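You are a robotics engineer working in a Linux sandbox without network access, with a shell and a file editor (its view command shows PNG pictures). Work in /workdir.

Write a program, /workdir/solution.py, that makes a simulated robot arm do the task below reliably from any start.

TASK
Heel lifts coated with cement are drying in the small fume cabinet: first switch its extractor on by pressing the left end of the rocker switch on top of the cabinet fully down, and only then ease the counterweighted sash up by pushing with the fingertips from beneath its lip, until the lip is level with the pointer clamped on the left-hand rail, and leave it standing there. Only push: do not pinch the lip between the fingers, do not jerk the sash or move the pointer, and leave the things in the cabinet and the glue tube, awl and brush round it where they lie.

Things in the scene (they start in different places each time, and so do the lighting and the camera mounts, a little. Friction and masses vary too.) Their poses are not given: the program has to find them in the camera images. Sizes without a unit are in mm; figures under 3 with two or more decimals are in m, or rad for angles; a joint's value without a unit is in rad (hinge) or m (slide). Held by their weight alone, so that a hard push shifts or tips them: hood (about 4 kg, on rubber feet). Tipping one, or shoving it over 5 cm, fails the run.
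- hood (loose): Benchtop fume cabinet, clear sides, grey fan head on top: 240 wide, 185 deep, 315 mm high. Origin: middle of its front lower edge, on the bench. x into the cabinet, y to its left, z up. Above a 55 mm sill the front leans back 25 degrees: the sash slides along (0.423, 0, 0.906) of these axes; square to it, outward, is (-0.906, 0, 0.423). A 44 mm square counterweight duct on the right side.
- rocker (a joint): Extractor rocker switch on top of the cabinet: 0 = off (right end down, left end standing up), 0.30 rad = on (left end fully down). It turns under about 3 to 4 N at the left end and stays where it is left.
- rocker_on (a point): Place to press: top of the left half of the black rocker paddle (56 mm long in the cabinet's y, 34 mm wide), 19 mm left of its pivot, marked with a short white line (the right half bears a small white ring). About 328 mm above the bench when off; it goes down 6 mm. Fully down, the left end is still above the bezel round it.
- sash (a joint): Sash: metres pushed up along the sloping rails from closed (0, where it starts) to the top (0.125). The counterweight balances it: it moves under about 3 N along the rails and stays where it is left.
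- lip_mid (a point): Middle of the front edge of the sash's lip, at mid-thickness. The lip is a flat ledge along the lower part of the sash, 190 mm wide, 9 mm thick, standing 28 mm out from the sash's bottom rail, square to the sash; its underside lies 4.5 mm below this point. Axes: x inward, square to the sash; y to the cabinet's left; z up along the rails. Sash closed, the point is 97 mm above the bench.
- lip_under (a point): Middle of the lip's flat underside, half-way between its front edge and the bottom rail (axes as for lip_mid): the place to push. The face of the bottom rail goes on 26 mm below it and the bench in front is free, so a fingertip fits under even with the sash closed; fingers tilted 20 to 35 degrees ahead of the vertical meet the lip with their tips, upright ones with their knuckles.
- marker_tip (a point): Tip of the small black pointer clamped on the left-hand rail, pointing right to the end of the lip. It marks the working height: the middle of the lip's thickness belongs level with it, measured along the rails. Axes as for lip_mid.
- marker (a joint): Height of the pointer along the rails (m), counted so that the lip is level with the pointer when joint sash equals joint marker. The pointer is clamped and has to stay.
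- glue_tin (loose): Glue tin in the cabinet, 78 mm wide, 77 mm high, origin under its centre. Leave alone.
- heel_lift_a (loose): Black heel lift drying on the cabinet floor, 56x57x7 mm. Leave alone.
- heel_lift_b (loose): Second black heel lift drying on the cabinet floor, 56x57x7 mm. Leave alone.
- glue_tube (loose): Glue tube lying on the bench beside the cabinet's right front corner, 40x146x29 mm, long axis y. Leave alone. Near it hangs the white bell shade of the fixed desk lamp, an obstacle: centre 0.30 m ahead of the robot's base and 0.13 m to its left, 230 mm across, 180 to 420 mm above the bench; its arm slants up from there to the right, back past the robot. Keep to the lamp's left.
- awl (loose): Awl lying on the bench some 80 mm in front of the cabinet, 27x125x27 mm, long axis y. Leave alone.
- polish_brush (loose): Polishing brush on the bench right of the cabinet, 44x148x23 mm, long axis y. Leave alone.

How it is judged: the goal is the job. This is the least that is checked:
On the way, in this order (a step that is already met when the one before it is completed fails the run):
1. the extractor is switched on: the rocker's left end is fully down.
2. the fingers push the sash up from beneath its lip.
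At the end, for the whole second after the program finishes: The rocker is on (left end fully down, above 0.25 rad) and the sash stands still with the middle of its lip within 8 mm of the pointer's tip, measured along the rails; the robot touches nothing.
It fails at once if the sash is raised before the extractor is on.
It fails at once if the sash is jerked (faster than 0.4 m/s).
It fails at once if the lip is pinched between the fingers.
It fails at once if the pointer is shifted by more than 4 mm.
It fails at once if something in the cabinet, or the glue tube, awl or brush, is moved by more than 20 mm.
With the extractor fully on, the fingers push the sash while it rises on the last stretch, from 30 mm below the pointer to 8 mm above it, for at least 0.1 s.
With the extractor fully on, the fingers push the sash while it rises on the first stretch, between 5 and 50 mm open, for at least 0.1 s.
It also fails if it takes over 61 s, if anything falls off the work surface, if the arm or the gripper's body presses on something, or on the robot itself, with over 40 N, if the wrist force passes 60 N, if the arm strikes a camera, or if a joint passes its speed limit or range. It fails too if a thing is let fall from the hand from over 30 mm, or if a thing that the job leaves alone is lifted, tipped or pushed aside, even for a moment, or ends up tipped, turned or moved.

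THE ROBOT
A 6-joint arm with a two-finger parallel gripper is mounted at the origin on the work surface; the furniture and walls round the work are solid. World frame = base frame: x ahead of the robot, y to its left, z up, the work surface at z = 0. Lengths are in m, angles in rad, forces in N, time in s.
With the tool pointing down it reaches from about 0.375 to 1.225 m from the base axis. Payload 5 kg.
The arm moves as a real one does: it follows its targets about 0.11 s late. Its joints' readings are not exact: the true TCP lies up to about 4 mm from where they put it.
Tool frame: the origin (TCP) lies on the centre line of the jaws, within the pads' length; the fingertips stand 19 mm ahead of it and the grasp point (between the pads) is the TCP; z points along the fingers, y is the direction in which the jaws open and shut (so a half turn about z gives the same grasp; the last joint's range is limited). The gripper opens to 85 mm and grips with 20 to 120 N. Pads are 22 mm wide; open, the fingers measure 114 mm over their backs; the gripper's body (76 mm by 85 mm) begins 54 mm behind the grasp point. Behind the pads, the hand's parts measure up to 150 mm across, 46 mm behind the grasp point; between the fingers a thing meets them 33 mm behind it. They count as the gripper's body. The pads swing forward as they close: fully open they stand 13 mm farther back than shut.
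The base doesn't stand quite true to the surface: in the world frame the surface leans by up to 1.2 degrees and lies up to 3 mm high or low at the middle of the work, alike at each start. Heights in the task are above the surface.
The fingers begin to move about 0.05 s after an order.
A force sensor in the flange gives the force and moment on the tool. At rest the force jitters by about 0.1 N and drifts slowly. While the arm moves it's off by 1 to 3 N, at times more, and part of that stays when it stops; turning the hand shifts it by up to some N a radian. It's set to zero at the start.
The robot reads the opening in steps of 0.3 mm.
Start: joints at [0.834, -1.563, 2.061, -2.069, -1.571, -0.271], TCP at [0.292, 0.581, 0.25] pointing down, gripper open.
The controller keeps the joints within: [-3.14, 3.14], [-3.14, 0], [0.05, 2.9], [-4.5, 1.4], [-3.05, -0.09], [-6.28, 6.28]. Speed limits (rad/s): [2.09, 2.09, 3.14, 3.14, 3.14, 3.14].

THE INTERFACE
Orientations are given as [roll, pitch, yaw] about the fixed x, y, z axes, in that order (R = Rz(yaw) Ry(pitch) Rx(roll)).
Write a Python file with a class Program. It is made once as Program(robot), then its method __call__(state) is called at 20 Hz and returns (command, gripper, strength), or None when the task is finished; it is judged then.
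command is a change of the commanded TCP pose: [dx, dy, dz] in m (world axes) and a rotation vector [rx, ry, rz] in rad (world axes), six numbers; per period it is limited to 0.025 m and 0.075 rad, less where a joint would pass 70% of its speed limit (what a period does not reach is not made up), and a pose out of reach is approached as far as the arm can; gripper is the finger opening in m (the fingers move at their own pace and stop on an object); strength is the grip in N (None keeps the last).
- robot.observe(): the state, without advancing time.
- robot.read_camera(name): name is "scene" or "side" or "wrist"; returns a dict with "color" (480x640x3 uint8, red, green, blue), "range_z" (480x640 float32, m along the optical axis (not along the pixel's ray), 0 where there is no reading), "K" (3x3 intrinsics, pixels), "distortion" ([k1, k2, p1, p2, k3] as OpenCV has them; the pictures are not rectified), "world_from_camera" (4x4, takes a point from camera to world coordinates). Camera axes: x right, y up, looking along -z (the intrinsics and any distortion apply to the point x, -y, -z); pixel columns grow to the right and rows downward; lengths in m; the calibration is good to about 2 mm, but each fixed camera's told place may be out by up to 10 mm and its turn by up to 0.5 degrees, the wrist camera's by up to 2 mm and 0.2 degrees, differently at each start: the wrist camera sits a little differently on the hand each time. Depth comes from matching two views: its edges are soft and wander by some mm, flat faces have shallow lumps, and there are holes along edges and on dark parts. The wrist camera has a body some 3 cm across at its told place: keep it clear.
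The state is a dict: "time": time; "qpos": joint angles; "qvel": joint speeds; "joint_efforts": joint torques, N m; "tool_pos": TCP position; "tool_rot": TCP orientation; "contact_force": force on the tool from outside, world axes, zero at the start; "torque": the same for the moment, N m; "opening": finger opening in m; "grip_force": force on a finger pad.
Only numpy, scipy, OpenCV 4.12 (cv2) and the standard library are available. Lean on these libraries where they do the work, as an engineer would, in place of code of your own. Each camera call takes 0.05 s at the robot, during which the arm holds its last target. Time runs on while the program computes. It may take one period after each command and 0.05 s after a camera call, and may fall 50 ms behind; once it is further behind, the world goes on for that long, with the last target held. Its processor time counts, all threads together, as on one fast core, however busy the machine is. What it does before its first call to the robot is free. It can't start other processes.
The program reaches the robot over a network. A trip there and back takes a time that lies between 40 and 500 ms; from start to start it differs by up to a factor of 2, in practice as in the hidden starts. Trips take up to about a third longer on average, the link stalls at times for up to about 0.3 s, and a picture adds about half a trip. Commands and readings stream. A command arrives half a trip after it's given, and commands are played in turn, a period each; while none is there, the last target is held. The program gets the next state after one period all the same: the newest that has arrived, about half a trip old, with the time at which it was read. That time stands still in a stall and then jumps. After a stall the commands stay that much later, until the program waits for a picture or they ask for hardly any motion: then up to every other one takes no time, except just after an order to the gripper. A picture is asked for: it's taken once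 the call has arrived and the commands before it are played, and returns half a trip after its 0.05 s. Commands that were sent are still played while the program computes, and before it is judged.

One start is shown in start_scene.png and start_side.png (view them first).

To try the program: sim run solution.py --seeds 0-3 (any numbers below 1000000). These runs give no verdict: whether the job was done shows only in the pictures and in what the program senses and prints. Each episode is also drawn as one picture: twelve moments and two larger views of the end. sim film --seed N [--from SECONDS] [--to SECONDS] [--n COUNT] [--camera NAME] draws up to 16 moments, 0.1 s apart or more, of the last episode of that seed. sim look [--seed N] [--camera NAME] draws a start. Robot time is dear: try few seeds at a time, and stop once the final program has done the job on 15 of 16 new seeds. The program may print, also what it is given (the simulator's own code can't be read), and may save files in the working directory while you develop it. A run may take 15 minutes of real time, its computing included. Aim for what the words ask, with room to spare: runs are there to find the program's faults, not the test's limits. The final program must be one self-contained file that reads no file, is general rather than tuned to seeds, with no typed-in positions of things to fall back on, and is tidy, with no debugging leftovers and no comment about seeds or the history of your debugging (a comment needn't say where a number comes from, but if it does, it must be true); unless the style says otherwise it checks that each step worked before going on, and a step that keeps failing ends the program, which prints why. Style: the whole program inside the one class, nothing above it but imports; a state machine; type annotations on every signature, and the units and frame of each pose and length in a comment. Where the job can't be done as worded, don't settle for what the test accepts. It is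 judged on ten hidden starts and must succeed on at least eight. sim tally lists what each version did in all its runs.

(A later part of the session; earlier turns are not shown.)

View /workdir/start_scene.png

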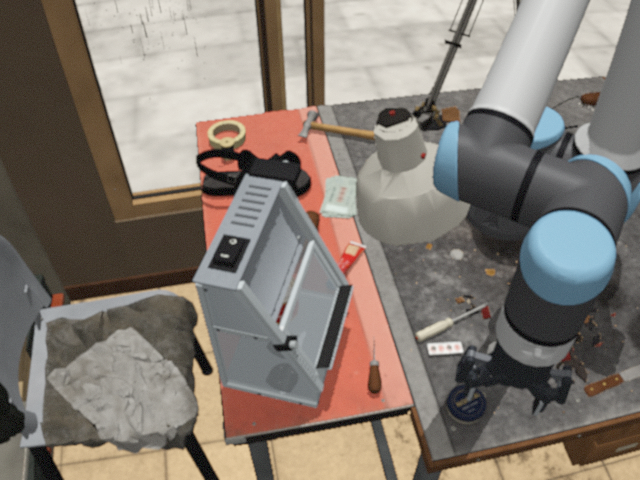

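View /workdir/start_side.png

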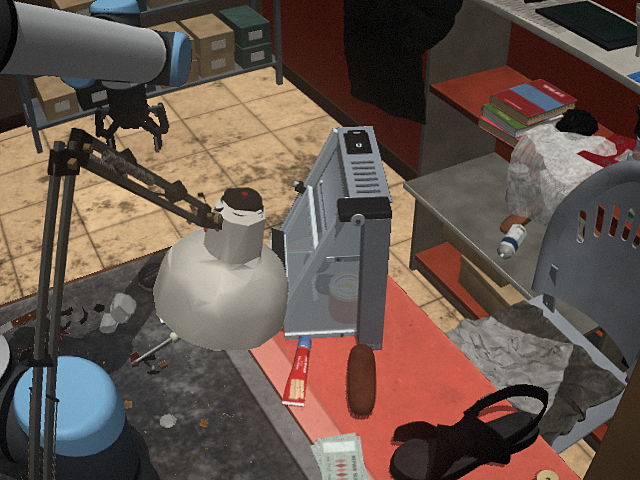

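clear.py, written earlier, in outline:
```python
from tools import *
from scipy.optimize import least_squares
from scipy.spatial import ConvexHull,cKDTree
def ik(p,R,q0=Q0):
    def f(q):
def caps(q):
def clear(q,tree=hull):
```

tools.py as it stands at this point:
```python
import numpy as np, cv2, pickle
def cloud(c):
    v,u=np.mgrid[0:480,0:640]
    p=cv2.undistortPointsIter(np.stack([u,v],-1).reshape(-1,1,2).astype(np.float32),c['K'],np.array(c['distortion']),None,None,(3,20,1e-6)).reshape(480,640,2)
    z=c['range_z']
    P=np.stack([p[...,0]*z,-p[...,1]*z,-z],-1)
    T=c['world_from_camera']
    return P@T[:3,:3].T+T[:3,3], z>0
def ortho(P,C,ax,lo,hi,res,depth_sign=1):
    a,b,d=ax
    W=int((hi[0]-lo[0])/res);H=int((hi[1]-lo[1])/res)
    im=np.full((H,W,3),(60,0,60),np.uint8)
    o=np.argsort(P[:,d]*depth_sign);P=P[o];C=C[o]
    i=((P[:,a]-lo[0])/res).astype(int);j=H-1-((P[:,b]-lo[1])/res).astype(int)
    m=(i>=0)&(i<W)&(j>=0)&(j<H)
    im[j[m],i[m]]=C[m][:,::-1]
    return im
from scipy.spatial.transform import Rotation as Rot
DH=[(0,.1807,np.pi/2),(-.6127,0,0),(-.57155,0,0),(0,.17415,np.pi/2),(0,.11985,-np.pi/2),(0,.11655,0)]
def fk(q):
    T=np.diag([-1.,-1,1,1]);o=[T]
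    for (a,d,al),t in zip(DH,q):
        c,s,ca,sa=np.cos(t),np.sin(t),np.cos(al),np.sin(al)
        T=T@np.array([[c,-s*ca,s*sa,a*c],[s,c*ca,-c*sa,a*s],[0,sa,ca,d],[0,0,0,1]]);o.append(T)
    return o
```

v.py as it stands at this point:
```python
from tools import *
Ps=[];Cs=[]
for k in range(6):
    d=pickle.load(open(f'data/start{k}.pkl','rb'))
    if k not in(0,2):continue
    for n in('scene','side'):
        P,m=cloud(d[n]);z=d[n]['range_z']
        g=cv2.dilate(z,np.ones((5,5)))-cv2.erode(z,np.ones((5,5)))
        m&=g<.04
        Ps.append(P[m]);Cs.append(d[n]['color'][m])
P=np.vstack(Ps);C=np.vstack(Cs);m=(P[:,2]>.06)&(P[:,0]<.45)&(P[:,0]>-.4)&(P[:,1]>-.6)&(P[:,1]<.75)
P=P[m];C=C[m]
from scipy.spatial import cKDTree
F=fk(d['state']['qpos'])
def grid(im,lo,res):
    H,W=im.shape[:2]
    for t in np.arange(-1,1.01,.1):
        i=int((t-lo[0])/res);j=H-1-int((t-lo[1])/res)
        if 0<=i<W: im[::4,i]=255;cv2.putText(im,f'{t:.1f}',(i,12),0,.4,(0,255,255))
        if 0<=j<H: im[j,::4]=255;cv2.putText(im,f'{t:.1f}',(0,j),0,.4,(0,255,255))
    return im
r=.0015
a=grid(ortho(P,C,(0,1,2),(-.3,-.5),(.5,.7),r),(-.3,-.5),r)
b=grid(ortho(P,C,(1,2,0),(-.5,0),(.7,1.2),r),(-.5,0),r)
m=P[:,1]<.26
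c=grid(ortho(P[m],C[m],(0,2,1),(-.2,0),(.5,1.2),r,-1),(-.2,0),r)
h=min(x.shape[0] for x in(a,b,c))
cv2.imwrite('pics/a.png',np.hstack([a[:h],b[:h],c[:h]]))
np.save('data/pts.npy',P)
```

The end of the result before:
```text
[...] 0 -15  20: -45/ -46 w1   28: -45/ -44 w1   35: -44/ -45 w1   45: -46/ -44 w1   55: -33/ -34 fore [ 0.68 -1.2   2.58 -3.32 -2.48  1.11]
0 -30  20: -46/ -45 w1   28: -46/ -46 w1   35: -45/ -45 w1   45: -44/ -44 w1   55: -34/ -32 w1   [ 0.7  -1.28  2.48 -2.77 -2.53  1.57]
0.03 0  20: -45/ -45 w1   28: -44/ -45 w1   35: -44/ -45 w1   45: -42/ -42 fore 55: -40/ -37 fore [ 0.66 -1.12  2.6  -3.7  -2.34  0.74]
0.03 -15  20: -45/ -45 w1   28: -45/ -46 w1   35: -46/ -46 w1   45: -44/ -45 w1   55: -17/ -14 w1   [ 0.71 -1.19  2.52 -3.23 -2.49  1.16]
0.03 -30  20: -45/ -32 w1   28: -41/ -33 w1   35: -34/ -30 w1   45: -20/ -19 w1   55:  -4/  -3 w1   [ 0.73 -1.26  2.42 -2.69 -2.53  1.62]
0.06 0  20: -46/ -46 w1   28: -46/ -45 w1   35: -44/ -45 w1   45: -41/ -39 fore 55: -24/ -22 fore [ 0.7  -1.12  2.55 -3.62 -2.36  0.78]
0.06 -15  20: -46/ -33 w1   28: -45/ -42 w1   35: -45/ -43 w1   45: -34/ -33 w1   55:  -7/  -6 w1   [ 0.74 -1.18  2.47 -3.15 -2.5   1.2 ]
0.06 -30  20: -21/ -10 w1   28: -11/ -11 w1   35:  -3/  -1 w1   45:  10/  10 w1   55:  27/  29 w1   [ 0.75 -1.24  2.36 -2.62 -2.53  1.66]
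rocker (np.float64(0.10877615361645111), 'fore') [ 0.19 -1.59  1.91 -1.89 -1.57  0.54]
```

```bash
cd /workdir; cat > c2.py <<'E'
from clear import *
def pushR(yaw,t,lean): return toolR(yaw,t)@Rot.from_euler('x',-lean).as_matrix()
def selfc(q):
    c=caps(q);T=fk(q)[6]@TT
    r=[]
    for pts,rad in((c['cam'][0][None],.02),(np.linspace(T[:3,3],T[:3,3]-.1*T[:3,2],8),.045)):
        r.append(min(cKDTree(np.linspace(c[k][0],c[k][1],40)).query(pts)[0].min()-c[k][2]-rad for k in('fore','w1')))
    return r
if __name__=='__main__':
  print(pushR(0,.6,.5)[:,2])
  for o,yaw in(((.449,.295),-27),((.499,.29),-38),((.44,.28),-20)):
    print(o,yaw);Rc=Rot.from_euler('z',yaw,degrees=True).as_matrix()
    for y in(0.0,.03):
      for le in(20,30,40,50):
        s=''
        for t in(25,35,45,55):
            p=np.r_[o,0]+Rc@[-.025,y,.08]
            q=ik(p,pushR(np.radians(yaw),np.radians(t),np.radians(le)))
            c,k=clear(q);sc=selfc(q);s+=f' | {t}:{c*1e3:4.0f} {k:4s} cam{sc[0]*1e3:4.0f} g{sc[1]*1e3:3.0f} q5 {q[4]:.2f}'
        print(y,le,s,q.round(2))
E
python3 c2.py
```

```text
[ 0.49552039 -0.47942554 -0.72430014]
(0.449, 0.295) -27
0.0 20  | 25:  -4 w1   cam  94 g 97 q5 -2.11 | 35: -11 w1   cam  77 g 86 q5 -2.26 | 45: -13 w1   cam  61 g 73 q5 -2.41 | 55:  -8 w1   cam  48 g 59 q5 -2.57 [ 0.72 -1.25  2.43 -2.68 -2.57  1.41]
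0.0 30  | 25:  44 w1   cam  81 g 92 q5 -2.17 | 35:  38 w1   cam  63 g 82 q5 -2.30 | 45:  35 w1   cam  45 g 71 q5 -2.44 | 55:  38 w1   cam  29 g 59 q5 -2.57 [ 0.72 -1.25  2.32 -2.25 -2.57  1.69]
0.0 40  | 25:  87 fore cam  69 g 90 q5 -2.21 | 35:  87 w1   cam  51 g 81 q5 -2.32 | 45:  87 w1   cam  34 g 71 q5 -2.43 | 55:  91 w1   cam  17 g 62 q5 -2.54 [ 0.71 -1.21  2.2  -1.88 -2.54  1.93]
0.0 50  | 25: 114 fore cam  60 g 89 q5 -2.22 | 35: 118 fore cam  44 g 82 q5 -2.31 | 45: 122 fore cam  28 g 75 q5 -2.39 | 55: 127 fore cam  15 g 67 q5 -2.47 [ 0.7  -1.15  2.09 -1.58 -2.47  2.12]
0.03 20  | 25:  26 w1   cam  92 g 97 q5 -2.11 | 35:  20 w1   cam  75 g 86 q5 -2.26 | 45:  16 w1   cam  59 g 73 q5 -2.41 | 55:  22 w1   cam  46 g 59 q5 -2.57 [ 0.74 -1.23  2.37 -2.62 -2.57  1.45]
0.03 30  | 25:  75 w1   cam  79 g 93 q5 -2.16 | 35:  69 w1   cam  61 g 83 q5 -2.30 | 45:  67 w1   cam  44 g 71 q5 -2.43 | 55:  70 w1   cam  27 g 59 q5 -2.57 [ 0.74 -1.22  2.26 -2.19 -2.57  1.72]
0.03 40  | 25: 109 fore cam  69 g 91 q5 -2.20 | 35: 112 fore cam  51 g 82 q5 -2.31 | 45: 115 fore cam  33 g 72 q5 -2.42 | 55: 119 fore cam  16 g 63 q5 -2.53 [ 0.73 -1.18  2.14 -1.83 -2.53  1.95]
0.03 50  | 25: 135 fore cam  60 g 90 q5 -2.21 | 35: 138 fore cam  44 g 83 q5 -2.29 | 45: 143 fore cam  29 g 76 q5 -2.38 | 55: 149 fore cam  16 g 69 q5 -2.46 [ 0.71 -1.11  2.03 -1.54 -2.46  2.14]
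(0.499, 0.29) -38
0.0 20  | 25:  41 fore cam  86 g 98 q5 -2.09 | 35:  38 w1   cam  67 g 87 q5 -2.24 | 45:  37 w1   cam  49 g 74 q5 -2.40 | 55:  41 w1   cam  33 g 61 q5 -2.55 [ 0.66 -1.22  2.28 -2.38 -2.55  1.64]
0.0 30  | 25:  75 fore cam  75 g 95 q5 -2.13 | 35:  81 fore cam  57 g 86 q5 -2.26 | 45:  86 fore cam  38 g 75 q5 -2.39 | 55:  91 fore cam  20 g 63 q5 -2.52 [ 0.65 -1.19  2.17 -2.   -2.52  1.87]
0.0 40  | 25: 104 fore cam  67 g 94 q5 -2.14 | 35: 109 fore cam  50 g 86 q5 -2.25 | 45: 116 fore cam  33 g 77 q5 -2.36 | 55: 124 fore cam  17 g 68 q5 -2.46 [ 0.63 -1.14  2.06 -1.69 -2.46  2.07]
0.0 50  | 25: 126 fore cam  62 g 95 q5 -2.14 | 35: 131 fore cam  46 g 88 q5 -2.23 | 45: 137 fore cam  33 g 81 q5 -2.31 | 55: 143 fore cam  22 g 75 q5 -2.39 [ 0.61 -1.07  1.95 -1.44 -2.39  2.21]
0.03 20  | 25:  63 fore cam  85 g 98 q5 -2.09 | 35:  68 w1   cam  66 g 87 q5 -2.24 | 45:  68 w1   cam  48 g 74 q5 -2.39 | 55:  72 w1   cam  32 g 61 q5 -2.55 [ 0.67 -1.19  2.23 -2.34 -2.55  1.66]
0.03 30  | 25:  96 fore cam  75 g 96 q5 -2.12 | 35: 102 fore cam  56 g 86 q5 -2.25 | 45: 108 fore cam  38 g 75 q5 -2.39 | 55: 114 fore cam  20 g 64 q5 -2.52 [ 0.66 -1.16  2.11 -1.96 -2.52  1.89]
0.03 40  | 25: 123 fore cam  67 g 95 q5 -2.14 | 35: 128 fore cam  50 g 87 q5 -2.25 | 45: 135 fore cam  33 g 78 q5 -2.35 | 55: 142 fore cam  18 g 69 q5 -2.46 [ 0.64 -1.11  1.99 -1.65 -2.46  2.08]
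0.03 50  | 25: 143 fore cam  62 g 95 q5 -2.13 | 35: 148 fore cam  47 g 89 q5 -2.22 | 45: 153 fore cam  34 g 82 q5 -2.30 | 55: 159 fore cam  24 g 76 q5 -2.38 [ 0.62 -1.04  1.88 -1.41 -2.38  2.22]
(0.44, 0.28) -20
0.0 20  | 25: -41 w1   cam 104 g 96 q5 -2.12 | 35: -46 w1   cam  90 g 86 q5 -2.26 | 45: -45 w1   cam  77 g 73 q5 -2.41 | 55: -29 w1   cam  67 g 59 q5 -2.57 [ 0.71 -1.23  2.52 -3.01 -2.57  1.16]
0.0 30  | 25:   6 w1   cam  88 g 90 q5 -2.21 | 35:  -5 w1   cam  72 g 80 q5 -2.33 | 45: -10 w1   cam  57 g 68 q5 -2.47 | 55:  -8 w1   cam  44 g 56 q5 -2.61 [ 0.72 -1.26  2.43 -2.54 -2.61  1.46]
0.0 40  | 25:  52 w1   cam  74 g 86 q5 -2.26 | 35:  44 w1   cam  57 g 76 q5 -2.37 | 45:  39 w1   cam  40 g 66 q5 -2.49 | 55:  40 w1   cam  23 g 56 q5 -2.60 [ 0.72 -1.24  2.31 -2.1  -2.6   1.75]
0.0 50  | 25:  92 fore cam  61 g 83 q5 -2.29 | 35:  92 fore cam  44 g 76 q5 -2.38 | 45:  91 w1   cam  28 g 68 q5 -2.47 | 55:  94 fore cam  12 g 60 q5 -2.56 [ 0.71 -1.19  2.19 -1.74 -2.56  2.  ]
0.03 20  | 25: -11 w1   cam 102 g 96 q5 -2.12 | 35: -22 w1   cam  87 g 85 q5 -2.26 | 45: -23 w1   cam  73 g 73 q5 -2.41 | 55: -15 w1   cam  63 g 59 q5 -2.57 [ 0.74 -1.22  2.46 -2.92 -2.57  1.21]
0.03 30  | 25:  37 w1   cam  86 g 91 q5 -2.20 | 35:  27 w1   cam  70 g 80 q5 -2.33 | 45:  21 w1   cam  54 g 68 q5 -2.46 | 55:  24 w1   cam  40 g 56 q5 -2.60 [ 0.75 -1.24  2.37 -2.46 -2.6   1.51]
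0.03 40  | 25:  84 w1   cam  72 g 87 q5 -2.25 | 35:  76 w1   cam  55 g 77 q5 -2.36 | 45:  73 w1   cam  38 g 67 q5 -2.48 | 55:  74 w1   cam  21 g 57 q5 -2.59 [ 0.74 -1.22  2.25 -2.04 -2.59  1.79]
0.03 50  | 25: 116 fore cam  60 g 84 q5 -2.28 | 35: 117 fore cam  44 g 77 q5 -2.37 | 45: 118 fore cam  27 g 69 q5 -2.46 | 55: 121 fore cam  12 g 62 q5 -2.54 [ 0.73 -1.16  2.13 -1.68 -2.54  2.03]
```

```bash
cd /workdir; cat > c3.py <<'E'
from c2 import *
TC=np.array([[0,.9574,.2889,.0743],[1,0,0,.0175],[0,.2889,-.9574,-.1231],[0,0,0,1]])
for o,yaw in(((.449,.295),-27),((.499,.29),-38),((.44,.28),-20)):
    print(o,yaw);Rc=Rot.from_euler('z',yaw,degrees=True).as_matrix()
    for t in(45,55,65):
      for le in(0,10,20,30):
        R=pushR(np.radians(yaw),np.radians(t),np.radians(le))
        tgt=np.r_[o,0]+Rc@[0,.06,.14]
        Rcam=R@TC[:3,:3]
        d=Rcam@[0,np.sin(.12),-np.cos(.12)]
        p=tgt-.27*d-R@TC[:3,3]
        q=ik(p,R);c,k=clear(q);sc=selfc(q)
        print(t,le,f'{c*1e3:4.0f} {k:4s} cam{sc[0]*1e3:4.0f} g{sc[1]*1e3:3.0f}',q.round(2),(Rc.T@(p-np.r_[o,0])).round(3))
E
python3 c3.py
```

```text
(0.449, 0.295) -27
45 0   78 w1   cam  72 g 80 [ 0.86 -1.57  2.37 -2.6  -2.33  1.24] [-0.121  0.078  0.221]
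45 10  137 w1   cam  56 g 77 [ 0.88 -1.49  2.23 -2.28 -2.37  1.43] [-0.117  0.102  0.218]
45 20  167 fore cam  44 g 76 [ 0.88 -1.4   2.08 -1.98 -2.38  1.61] [-0.11   0.125  0.211]
45 30  196 fore cam  36 g 77 [ 0.86 -1.29  1.94 -1.71 -2.36  1.78] [-0.101  0.147  0.202]
55 0   73 w1   cam  59 g 64 [ 0.94 -1.46  2.4  -2.74 -2.51  1.29] [-0.133  0.077  0.199]
55 10  133 w1   cam  39 g 62 [ 0.95 -1.41  2.26 -2.33 -2.54  1.55] [-0.129  0.102  0.196]
55 20  189 fore cam  25 g 63 [ 0.93 -1.34  2.1  -1.96 -2.52  1.78] [-0.121  0.125  0.191]
55 30  214 fore cam  19 g 67 [ 0.91 -1.24  1.95 -1.66 -2.48  1.98] [-0.11   0.147  0.183]
65 0   79 w1   cam  53 g 49 [ 1.   -1.32  2.42 -2.89 -2.69  1.34] [-0.141  0.077  0.175]
65 10  135 w1   cam  26 g 48 [ 1.   -1.32  2.27 -2.33 -2.7   1.7 ] [-0.137  0.102  0.173]
65 20  200 fore cam   7 g 51 [ 0.98 -1.26  2.11 -1.88 -2.66  2.  ] [-0.128  0.125  0.169]
65 30  234 fore cam   4 g 57 [ 0.95 -1.17  1.94 -1.54 -2.59  2.22] [-0.116  0.147  0.163]
(0.499, 0.29) -38
45 0  114 w1   cam  60 g 78 [ 0.78 -1.47  2.23 -2.46 -2.35  1.39] [-0.121  0.078  0.221]
45 10  164 fore cam  47 g 77 [ 0.78 -1.39  2.08 -2.14 -2.36  1.57] [-0.117  0.102  0.218]
45 20  188 fore cam  39 g 78 [ 0.77 -1.3   1.93 -1.84 -2.35  1.73] [-0.11   0.125  0.211]
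45 30  209 fore cam  36 g 81 [ 0.76 -1.19  1.78 -1.58 -2.32  1.87] [-0.101  0.147  0.202]
55 0  109 w1   cam  45 g 63 [ 0.85 -1.38  2.25 -2.52 -2.53  1.47] [-0.133  0.078  0.199]
55 10  176 fore cam  29 g 63 [ 0.85 -1.32  2.1  -2.13 -2.53  1.71] [-0.129  0.102  0.196]
55 20  207 fore cam  20 g 66 [ 0.83 -1.24  1.94 -1.79 -2.49  1.91] [-0.121  0.125  0.191]
55 30  218 upper cam  20 g 71 [ 0.8  -1.14  1.79 -1.51 -2.43  2.07] [-0.11   0.147  0.183]
65 0  112 w1   cam  36 g 48 [ 0.9  -1.27  2.26 -2.57 -2.71  1.56] [-0.141  0.078  0.175]
65 10  177 fore cam  13 g 50 [ 0.89 -1.24  2.1  -2.07 -2.68  1.89] [-0.137  0.102  0.173]
65 20  218 fore cam   4 g 55 [ 0.87 -1.17  1.93 -1.68 -2.62  2.14] [-0.128  0.125  0.169]
65 30  216 upper cam   8 g 62 [ 0.83 -1.08  1.77 -1.39 -2.53  2.31] [-0.116  0.147  0.163]
(0.44, 0.28) -20
45 0   46 w1   cam  87 g 83 [ 0.85 -1.64  2.46 -2.75 -2.29  1.06] [-0.121  0.077  0.221]
45 10   98 w1   cam  67 g 77 [ 0.88 -1.56  2.33 -2.44 -2.37  1.27] [-0.117  0.102  0.218]
45 20  149 fore cam  51 g 74 [ 0.9  -1.47  2.2  -2.13 -2.4   1.47] [-0.11   0.125  0.211]
45 30  178 fore cam  39 g 74 [ 0.9  -1.37  2.06 -1.84 -2.4   1.66] [-0.101  0.147  0.202]
55 0   38 w1   cam  75 g 67 [ 0.93 -1.5   2.51 -2.96 -2.47  1.1 ] [-0.133  0.077  0.199]
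55 10   90 w1   cam  53 g 62 [ 0.96 -1.47  2.37 -2.55 -2.54  1.36] [-0.129  0.102  0.196]
55 20  149 w1   cam  34 g 61 [ 0.96 -1.4   2.23 -2.16 -2.55  1.62] [-0.121  0.125  0.191]
55 30  197 fore cam  21 g 63 [ 0.95 -1.31  2.08 -1.81 -2.53  1.85] [-0.11   0.147  0.183]
65 0   46 w1   cam  72 g 52 [ 1.   -1.32  2.53 -3.22 -2.66  1.08] [-0.141  0.077  0.175]
65 10   91 w1   cam  44 g 47 [ 1.01 -1.35  2.4  -2.66 -2.71  1.45] [-0.137  0.102  0.173]
65 20  151 w1   cam  18 g 48 [ 1.01 -1.32  2.24 -2.13 -2.7   1.81] [-0.128  0.125  0.169]
65 30  210 fore cam   4 g 52 [ 0.98 -1.25  2.08 -1.72 -2.65  2.09] [-0.116  0.147  0.163]
```

```bash
cd /workdir; cat > explore.py <<'E'
import numpy as np, cv2, pickle
from scipy import ndimage
from scipy.spatial.transform import Rotation as Rot
def cloud(c):
    v,u=np.mgrid[0:480,0:640]
    p=cv2.undistortPoints(np.stack([u,v],-1).reshape(-1,1,2).astype(np.float32),c['K'],np.array(c['distortion'])).reshape(480,640,2)
    z=c['range_z'];P=np.stack([p[...,0]*z,-p[...,1]*z,-z],-1);T=c['world_from_camera']
    return P@T[:3,:3].T+T[:3,3], z>0
class Program:
    def __init__(s, robot):
        s.r=robot;s.g=None;s.log={}
    def __call__(s, st):
        s.st=st
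        if s.g is None:
            s.p=st['tool_pos'].copy();s.R=Rot.from_euler('xyz',st['tool_rot']);s.g=s.run()
        c=next(s.g,None)
        return None if c is None else (c,0.,40.)
    def move(s,p,t,le,v=.25,w=.9):
        p=s.o+s.Rc.apply(p);R=s.Rc*Rot.from_euler('YX',[-t,180-le],degrees=True)
        dp=p-s.p;dr=(R*s.R.inv()).as_rotvec()
        n=int(max(np.linalg.norm(dp)/v,np.linalg.norm(dr)/w)*1.57/.05)+3
        for f in np.diff((1-np.cos(np.linspace(0,np.pi,n+1)))/2): yield np.r_[dp*f,dr*f]
        s.p,s.R=p,R
    def snap(s,name):
        for i in range(14): yield np.zeros(6)
        print(name,s.st['time'],(s.st['tool_pos']-s.p).round(4),(Rot.from_euler('xyz',s.st['tool_rot'])*s.R.inv()).as_rotvec().round(4),s.st['contact_force'].round(1),s.st['qpos'].round(2))
        s.log[name]=s.r.read_camera('wrist')
    def run(s):
        s.log['scene']=s.r.read_camera('scene')
        s.log['side']=c=s.r.read_camera('side');P,m=cloud(c)
        top=m&(abs(P[...,2]-.315)<.02)&(np.hypot(P[...,0]-.3,P[...,1]-.13)>.14)&(np.hypot(P[...,0],P[...,1])<1.0)
        l,N=ndimage.label(top);i=np.argmax(np.bincount(l.ravel())[1:])+1
        R=cv2.minAreaRect(P[l==i][:,:2].astype(np.float32))
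        a=np.radians(R[2]-90 if R[1][0]>R[1][1] else R[2]);s.Rc=Rot.from_euler('z',a)
        s.o=np.r_[R[0],0]+s.Rc.apply([-.148,.028,0]);print(R,s.o,np.degrees(a));s.log['o']=(s.o,a)
        yield from s.move([-.13,.10,.21],50,10);yield from s.snap('sash')
        yield from s.move([-.09,.08,.19],50,15);yield from s.snap('sash2')
        yield from s.move([-.08,.09,.43],15,0)
        yield from s.move([.12,.08,.42],0,0);yield from s.snap('rocker')
        yield from s.move([.13,.08,.385],0,0);yield from s.snap('rocker2')
        pickle.dump(s.log,open(f'data/ex_{s.o[0]*1e3:.0f}_{s.o[1]*1e3:.0f}.pkl','wb'))
E
sim run explore.py --seeds 0-1; ls data pics
```

```text
seed 0: ran (12.51 s)
  peaks (forces smoothed over 0.04 s; joint_speed as a share of its limit): {'wrist_N': 1.31, 'joint_speed': 0.26}
  printed:
    ((0.5664972066879272, 0.20925094187259674), (0.30037590861320496, 0.08143635839223862), 61.5943717956543) [0.44963603 0.30428496 0.        ] -28.405628204345703
    sash 4.425 [0. 0. 0.] [ 0. -0. -0.] [  5.7 -11.1   8.1] [ 0.93 -1.44  2.21 -2.24 -2.45  1.55]
    sash2 5.7917 [-0.  0. -0.] [-0.  0. -0.] [  6.1 -11.8   8.1] [ 0.86 -1.42  2.22 -2.22 -2.46  1.55]
    rocker 9.7333 [-0.  0.  0.] [ 0. -0. -0.] [  7.9 -12.2  -0. ] [ 0.23 -1.62  1.8  -1.75 -1.57  0.73]
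    rocker2 10.9667 [-0.  0. -0.] [-0.  0. -0.] [  8.  -12.3   0.5] [ 0.22 -1.6   1.84 -1.81 -1.57  0.72]
seed 1: ran (12.55 s)
  peaks (forces smoothed over 0.04 s; joint_speed as a share of its limit): {'wrist_N': 1.29, 'joint_speed': 0.25}
  printed:
    ((0.6009462475776672, 0.23266172409057617), (0.3031172752380371, 0.08233201503753662), 65.59894561767578) [0.47773358 0.31930259 0.        ] -24.40105438232422
    sash 4.325 [ 0. -0. -0.] [-0.  0. -0.] [-13.2   4.3  -3.9] [ 0.92 -1.42  2.21 -2.36 -2.46  1.42]
    sash2 5.725 [-0. -0. -0.] [-0.  0.  0.] [-13.1   4.8  -2.9] [ 0.85 -1.39  2.22 -2.35 -2.47  1.42]
    rocker 9.6917 [ 0.  0. -0.] [ 0.  0. -0.] [-9.9  1.8 -0. ] [ 0.26 -1.56  1.74 -1.75 -1.57  0.68]
    rocker2 10.9667 [ 0. -0.  0.] [ 0.  0. -0.] [-9.7  1.6  0.3] [ 0.25 -1.54  1.78 -1.81 -1.57  0.67]
seed 0 drawn, picture: /workdir/pics/film_8_0.png
seed 1 drawn, picture: /workdir/pics/film_8_1.png
2 run
data:
ex_450_304.pkl
ex_478_319.pkl
pts.npy
start0.pkl
start1.pkl
start2.pkl
start3.pkl
start4.pkl
start5.pkl

pics:
a.png
b.png
c.png
film_8_0.png
film_8_1.png
look_1.png
```

```bash
cd /workdir; cat > v.py <<'E'
from tools import *
import glob
for j,f in enumerate(sorted(glob.glob('data/ex_*'))):
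    d=pickle.load(open(f,'rb'))
    N=('sash','sash2','rocker','rocker2')
    a=np.hstack([d[n]['color'][...,::-1] for n in N]);b=np.hstack([cv2.applyColorMap(np.clip((d[n]['range_z']-.1)*800,0,255).astype(np.uint8),cv2.COLORMAP_TURBO) for n in N])
    im=np.vstack([a,b])
    cv2.imwrite(f'pics/{"ab"[j]}.png',im[:,:1920])
E
python3 v.py
```

View /workdir/pics/a.png

View /workdir/pics/b.png

View /workdir/pics/film_8_0.png

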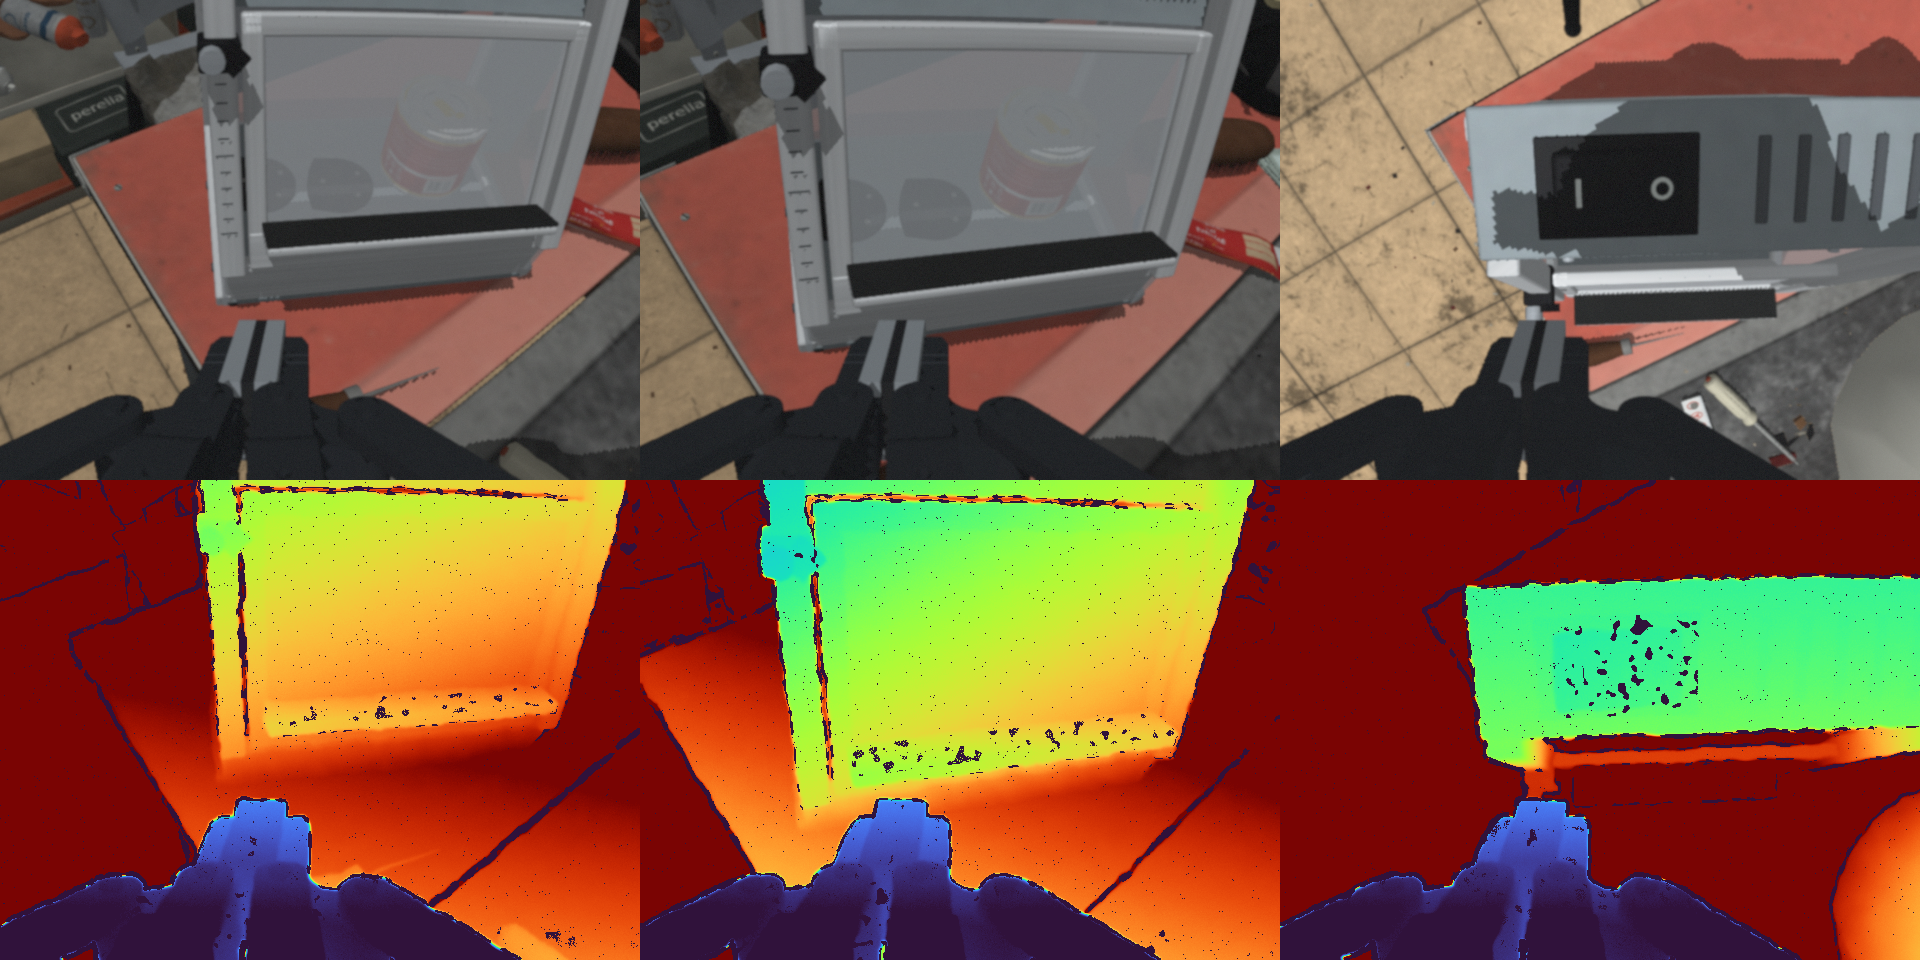

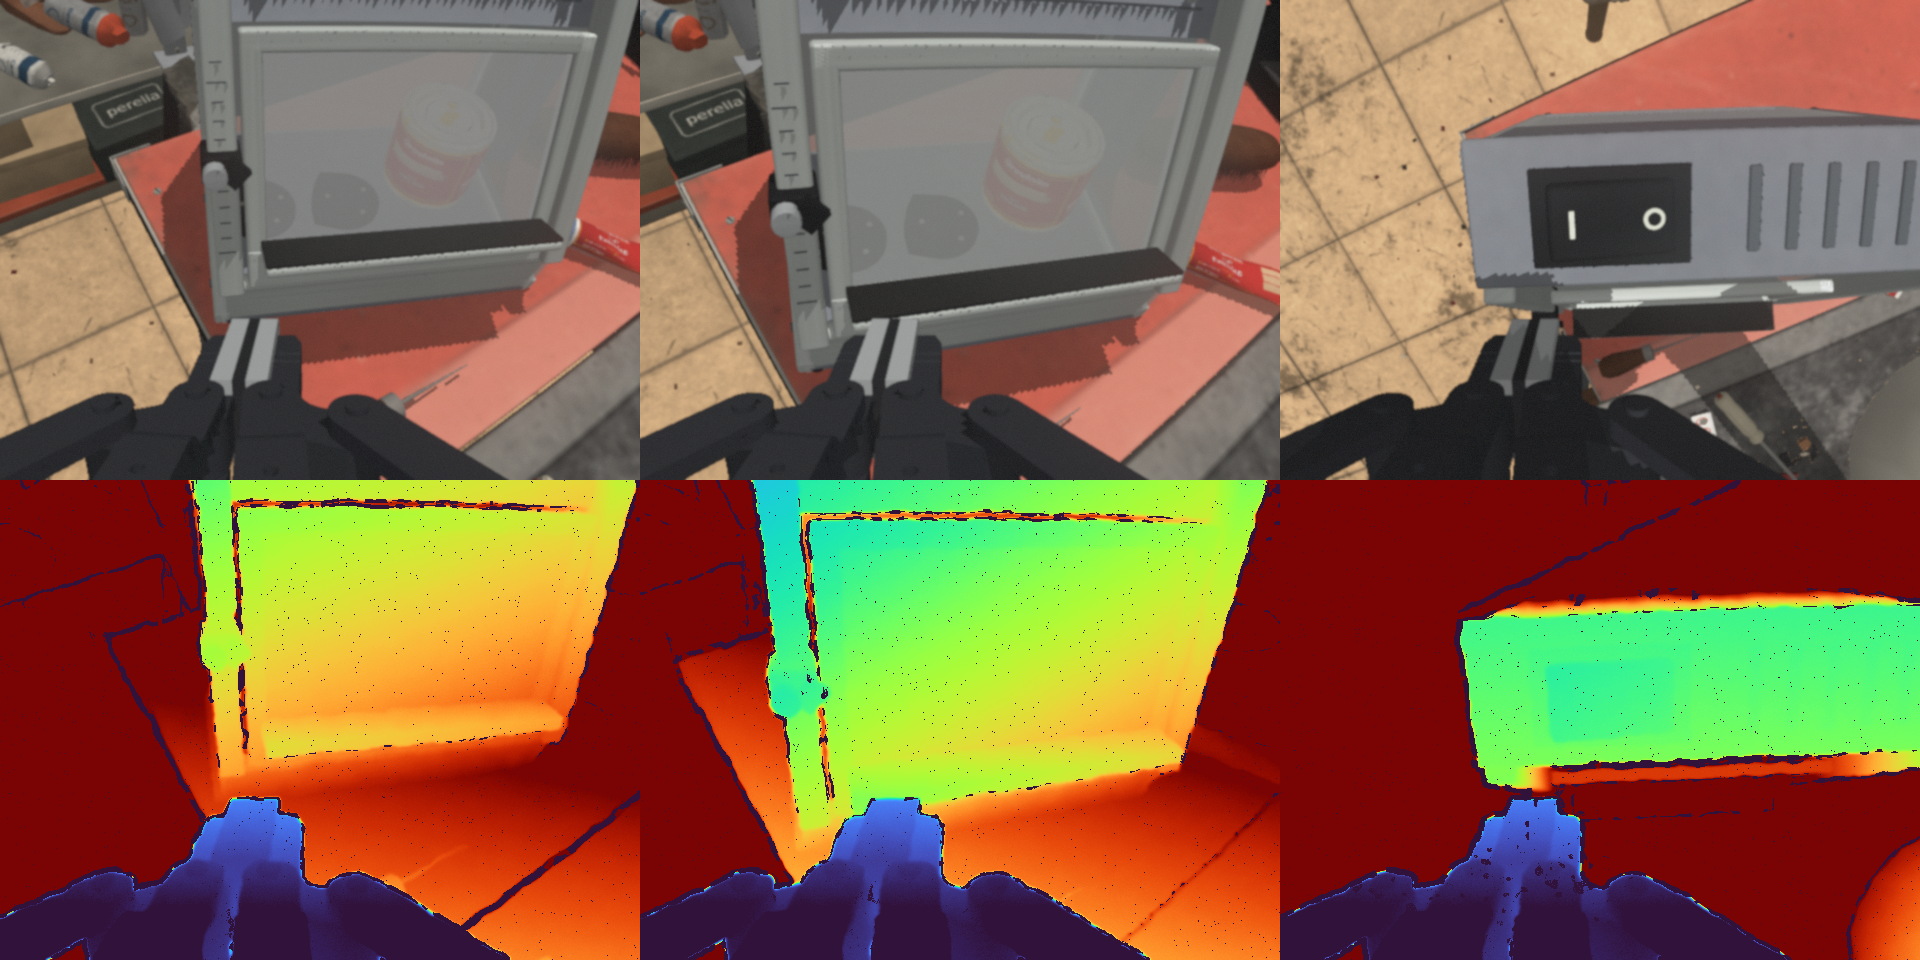

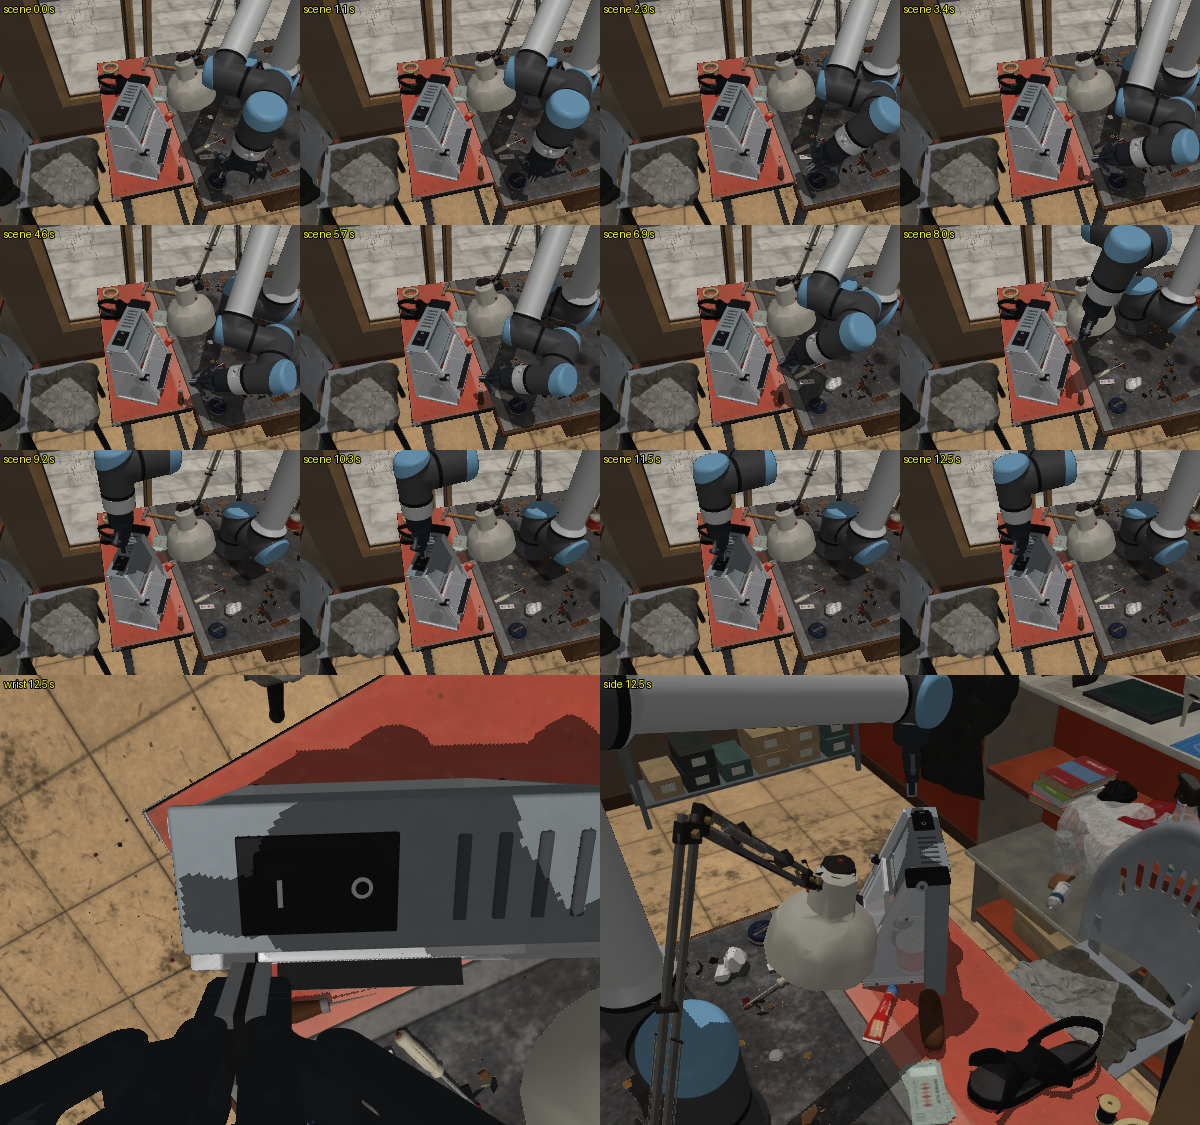

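```bash
cd /workdir; cat > v.py <<'E'
from tools import *
import glob
np.set_printoptions(precision=4,suppress=True)
rows=[];z=[]
for j,f in enumerate(sorted(glob.glob('data/ex_*'))):
    d=pickle.load(open(f,'rb'));o,a=d['o']
    Rs=(Rot.from_euler('z',a)*Rot.from_euler('y',25,degrees=True)).as_matrix()
    for n in('sash','sash2'):
        P,m=cloud(d[n]);Q=(P-o-[0,0,.055])@Rs
        g=m&(abs(Q[...,1])<.07)&(Q[...,2]>.06)&(Q[...,2]<.12)&(abs(Q[...,0])<.04)
        c=Q[g].mean(0);nn=np.linalg.svd(Q[g]-c,full_matrices=False)[2][2];nn*=np.sign(nn[0]);print(n,c,nn,((Q[g]-c)@nn).std())
        R2=Rot.align_vectors([nn],[[1,0,0]])[0].as_matrix();Q=(Q-[c[0],0,0])@R2
        C=np.clip(d[n]['color']*1.6,0,255).astype(np.uint8)
        if n=='sash2':
            r=.0005
            m1=m&(abs(Q[...,1])<.06);m2=m&(Q[...,1]>.085)&(Q[...,1]<.14);m3=m&(abs(Q[...,0])<.05)
            im=np.hstack([ortho(Q[m1],C[m1],(0,2,1),(-.06,-.04),(.04,.2),r),ortho(Q[m2],C[m2],(0,2,1),(-.06,-.04),(.04,.2),r,-1),ortho(Q[m3],C[m3],(1,2,0),(-.15,-.04),(.15,.2),r,-1)])
            im[::20,::20]=(0,255,255)
            rows.append(im)
            z.append(cv2.resize(C[20:340,100:260,::-1],None,fx=3,fy=3,interpolation=cv2.INTER_CUBIC))
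    for n in('rocker','rocker2'):
        P,m=cloud(d[n]);Q=(P-o)@Rot.from_euler('z',a).as_matrix()
        g=m&(abs(Q[...,0]-.15)<.01)
        print(n,[f'{y:.3f}:{np.median(Q[g&(abs(Q[...,1]-y)<.002)][:,2])*1e3:.1f}' for y in np.arange(.01,.115,.005)])
cv2.imwrite('pics/a.png',cv2.resize(np.vstack(rows),None,fx=1.5,fy=1.5,interpolation=0));cv2.imwrite('pics/b.png',np.hstack(z))
E
python3 v.py
```

View /workdir/pics/a.png

View /workdir/pics/b.png

```text
sash [0.0053 0.0037 0.0913] [0.9995 0.0323 0.0075] 0.0007146372422602977
sash2 [0.0051 0.0052 0.0915] [0.9994 0.0338 0.0039] 0.0006628134159144748
rocker ['0.010:312.9', '0.015:312.9', '0.020:315.2', '0.025:317.3', '0.030:320.1', '0.035:321.1', '0.040:321.6', '0.045:322.3', '0.050:323.1', '0.055:324.0', '0.060:324.6', '0.065:325.6', '0.070:326.5', '0.075:327.1', '0.080:326.6', '0.085:315.9', '0.090:314.3', '0.095:313.4', '0.100:313.3', '0.105:313.4', '0.110:313.5']
rocker2 ['0.010:313.0', '0.015:313.1', '0.020:315.4', '0.025:316.4', '0.030:320.5', '0.035:429.0', '0.040:428.0', '0.045:424.7', '0.050:419.4', '0.055:416.4', '0.060:324.8', '0.065:423.7', '0.070:420.3', '0.075:400.0', '0.080:391.8', '0.085:419.5', '0.090:422.6', '0.095:423.4', '0.100:314.8', '0.105:418.8', '0.110:423.5']
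sash [-0.0068  0.0039  0.0914] [0.9993 0.0384 0.0026] 0.0006940283984060232
sash2 [-0.0067  0.0057  0.0916] [0.9992 0.0388 0.0047] 0.000639154788515697
rocker ['0.010:313.4', '0.015:313.5', '0.020:313.9', '0.025:315.9', '0.030:318.3', '0.035:320.7', '0.040:321.4', '0.045:322.1', '0.050:322.8', '0.055:323.4', '0.060:324.1', '0.065:324.9', '0.070:325.7', '0.075:326.7', '0.080:327.1', '0.085:317.3', '0.090:316.3', '0.095:314.0', '0.100:313.6', '0.105:313.7', '0.110:313.7']
rocker2 ['0.010:313.6', '0.015:313.5', '0.020:313.7', '0.025:316.1', '0.030:319.0', '0.035:321.4', '0.040:428.8', '0.045:425.6', '0.050:421.6', '0.055:417.9', '0.060:325.1', '0.065:421.1', '0.070:419.8', '0.075:409.7', '0.080:378.2', '0.085:415.1', '0.090:420.8', '0.095:430.8', '0.100:314.3', '0.105:417.3', '0.110:420.8']
```

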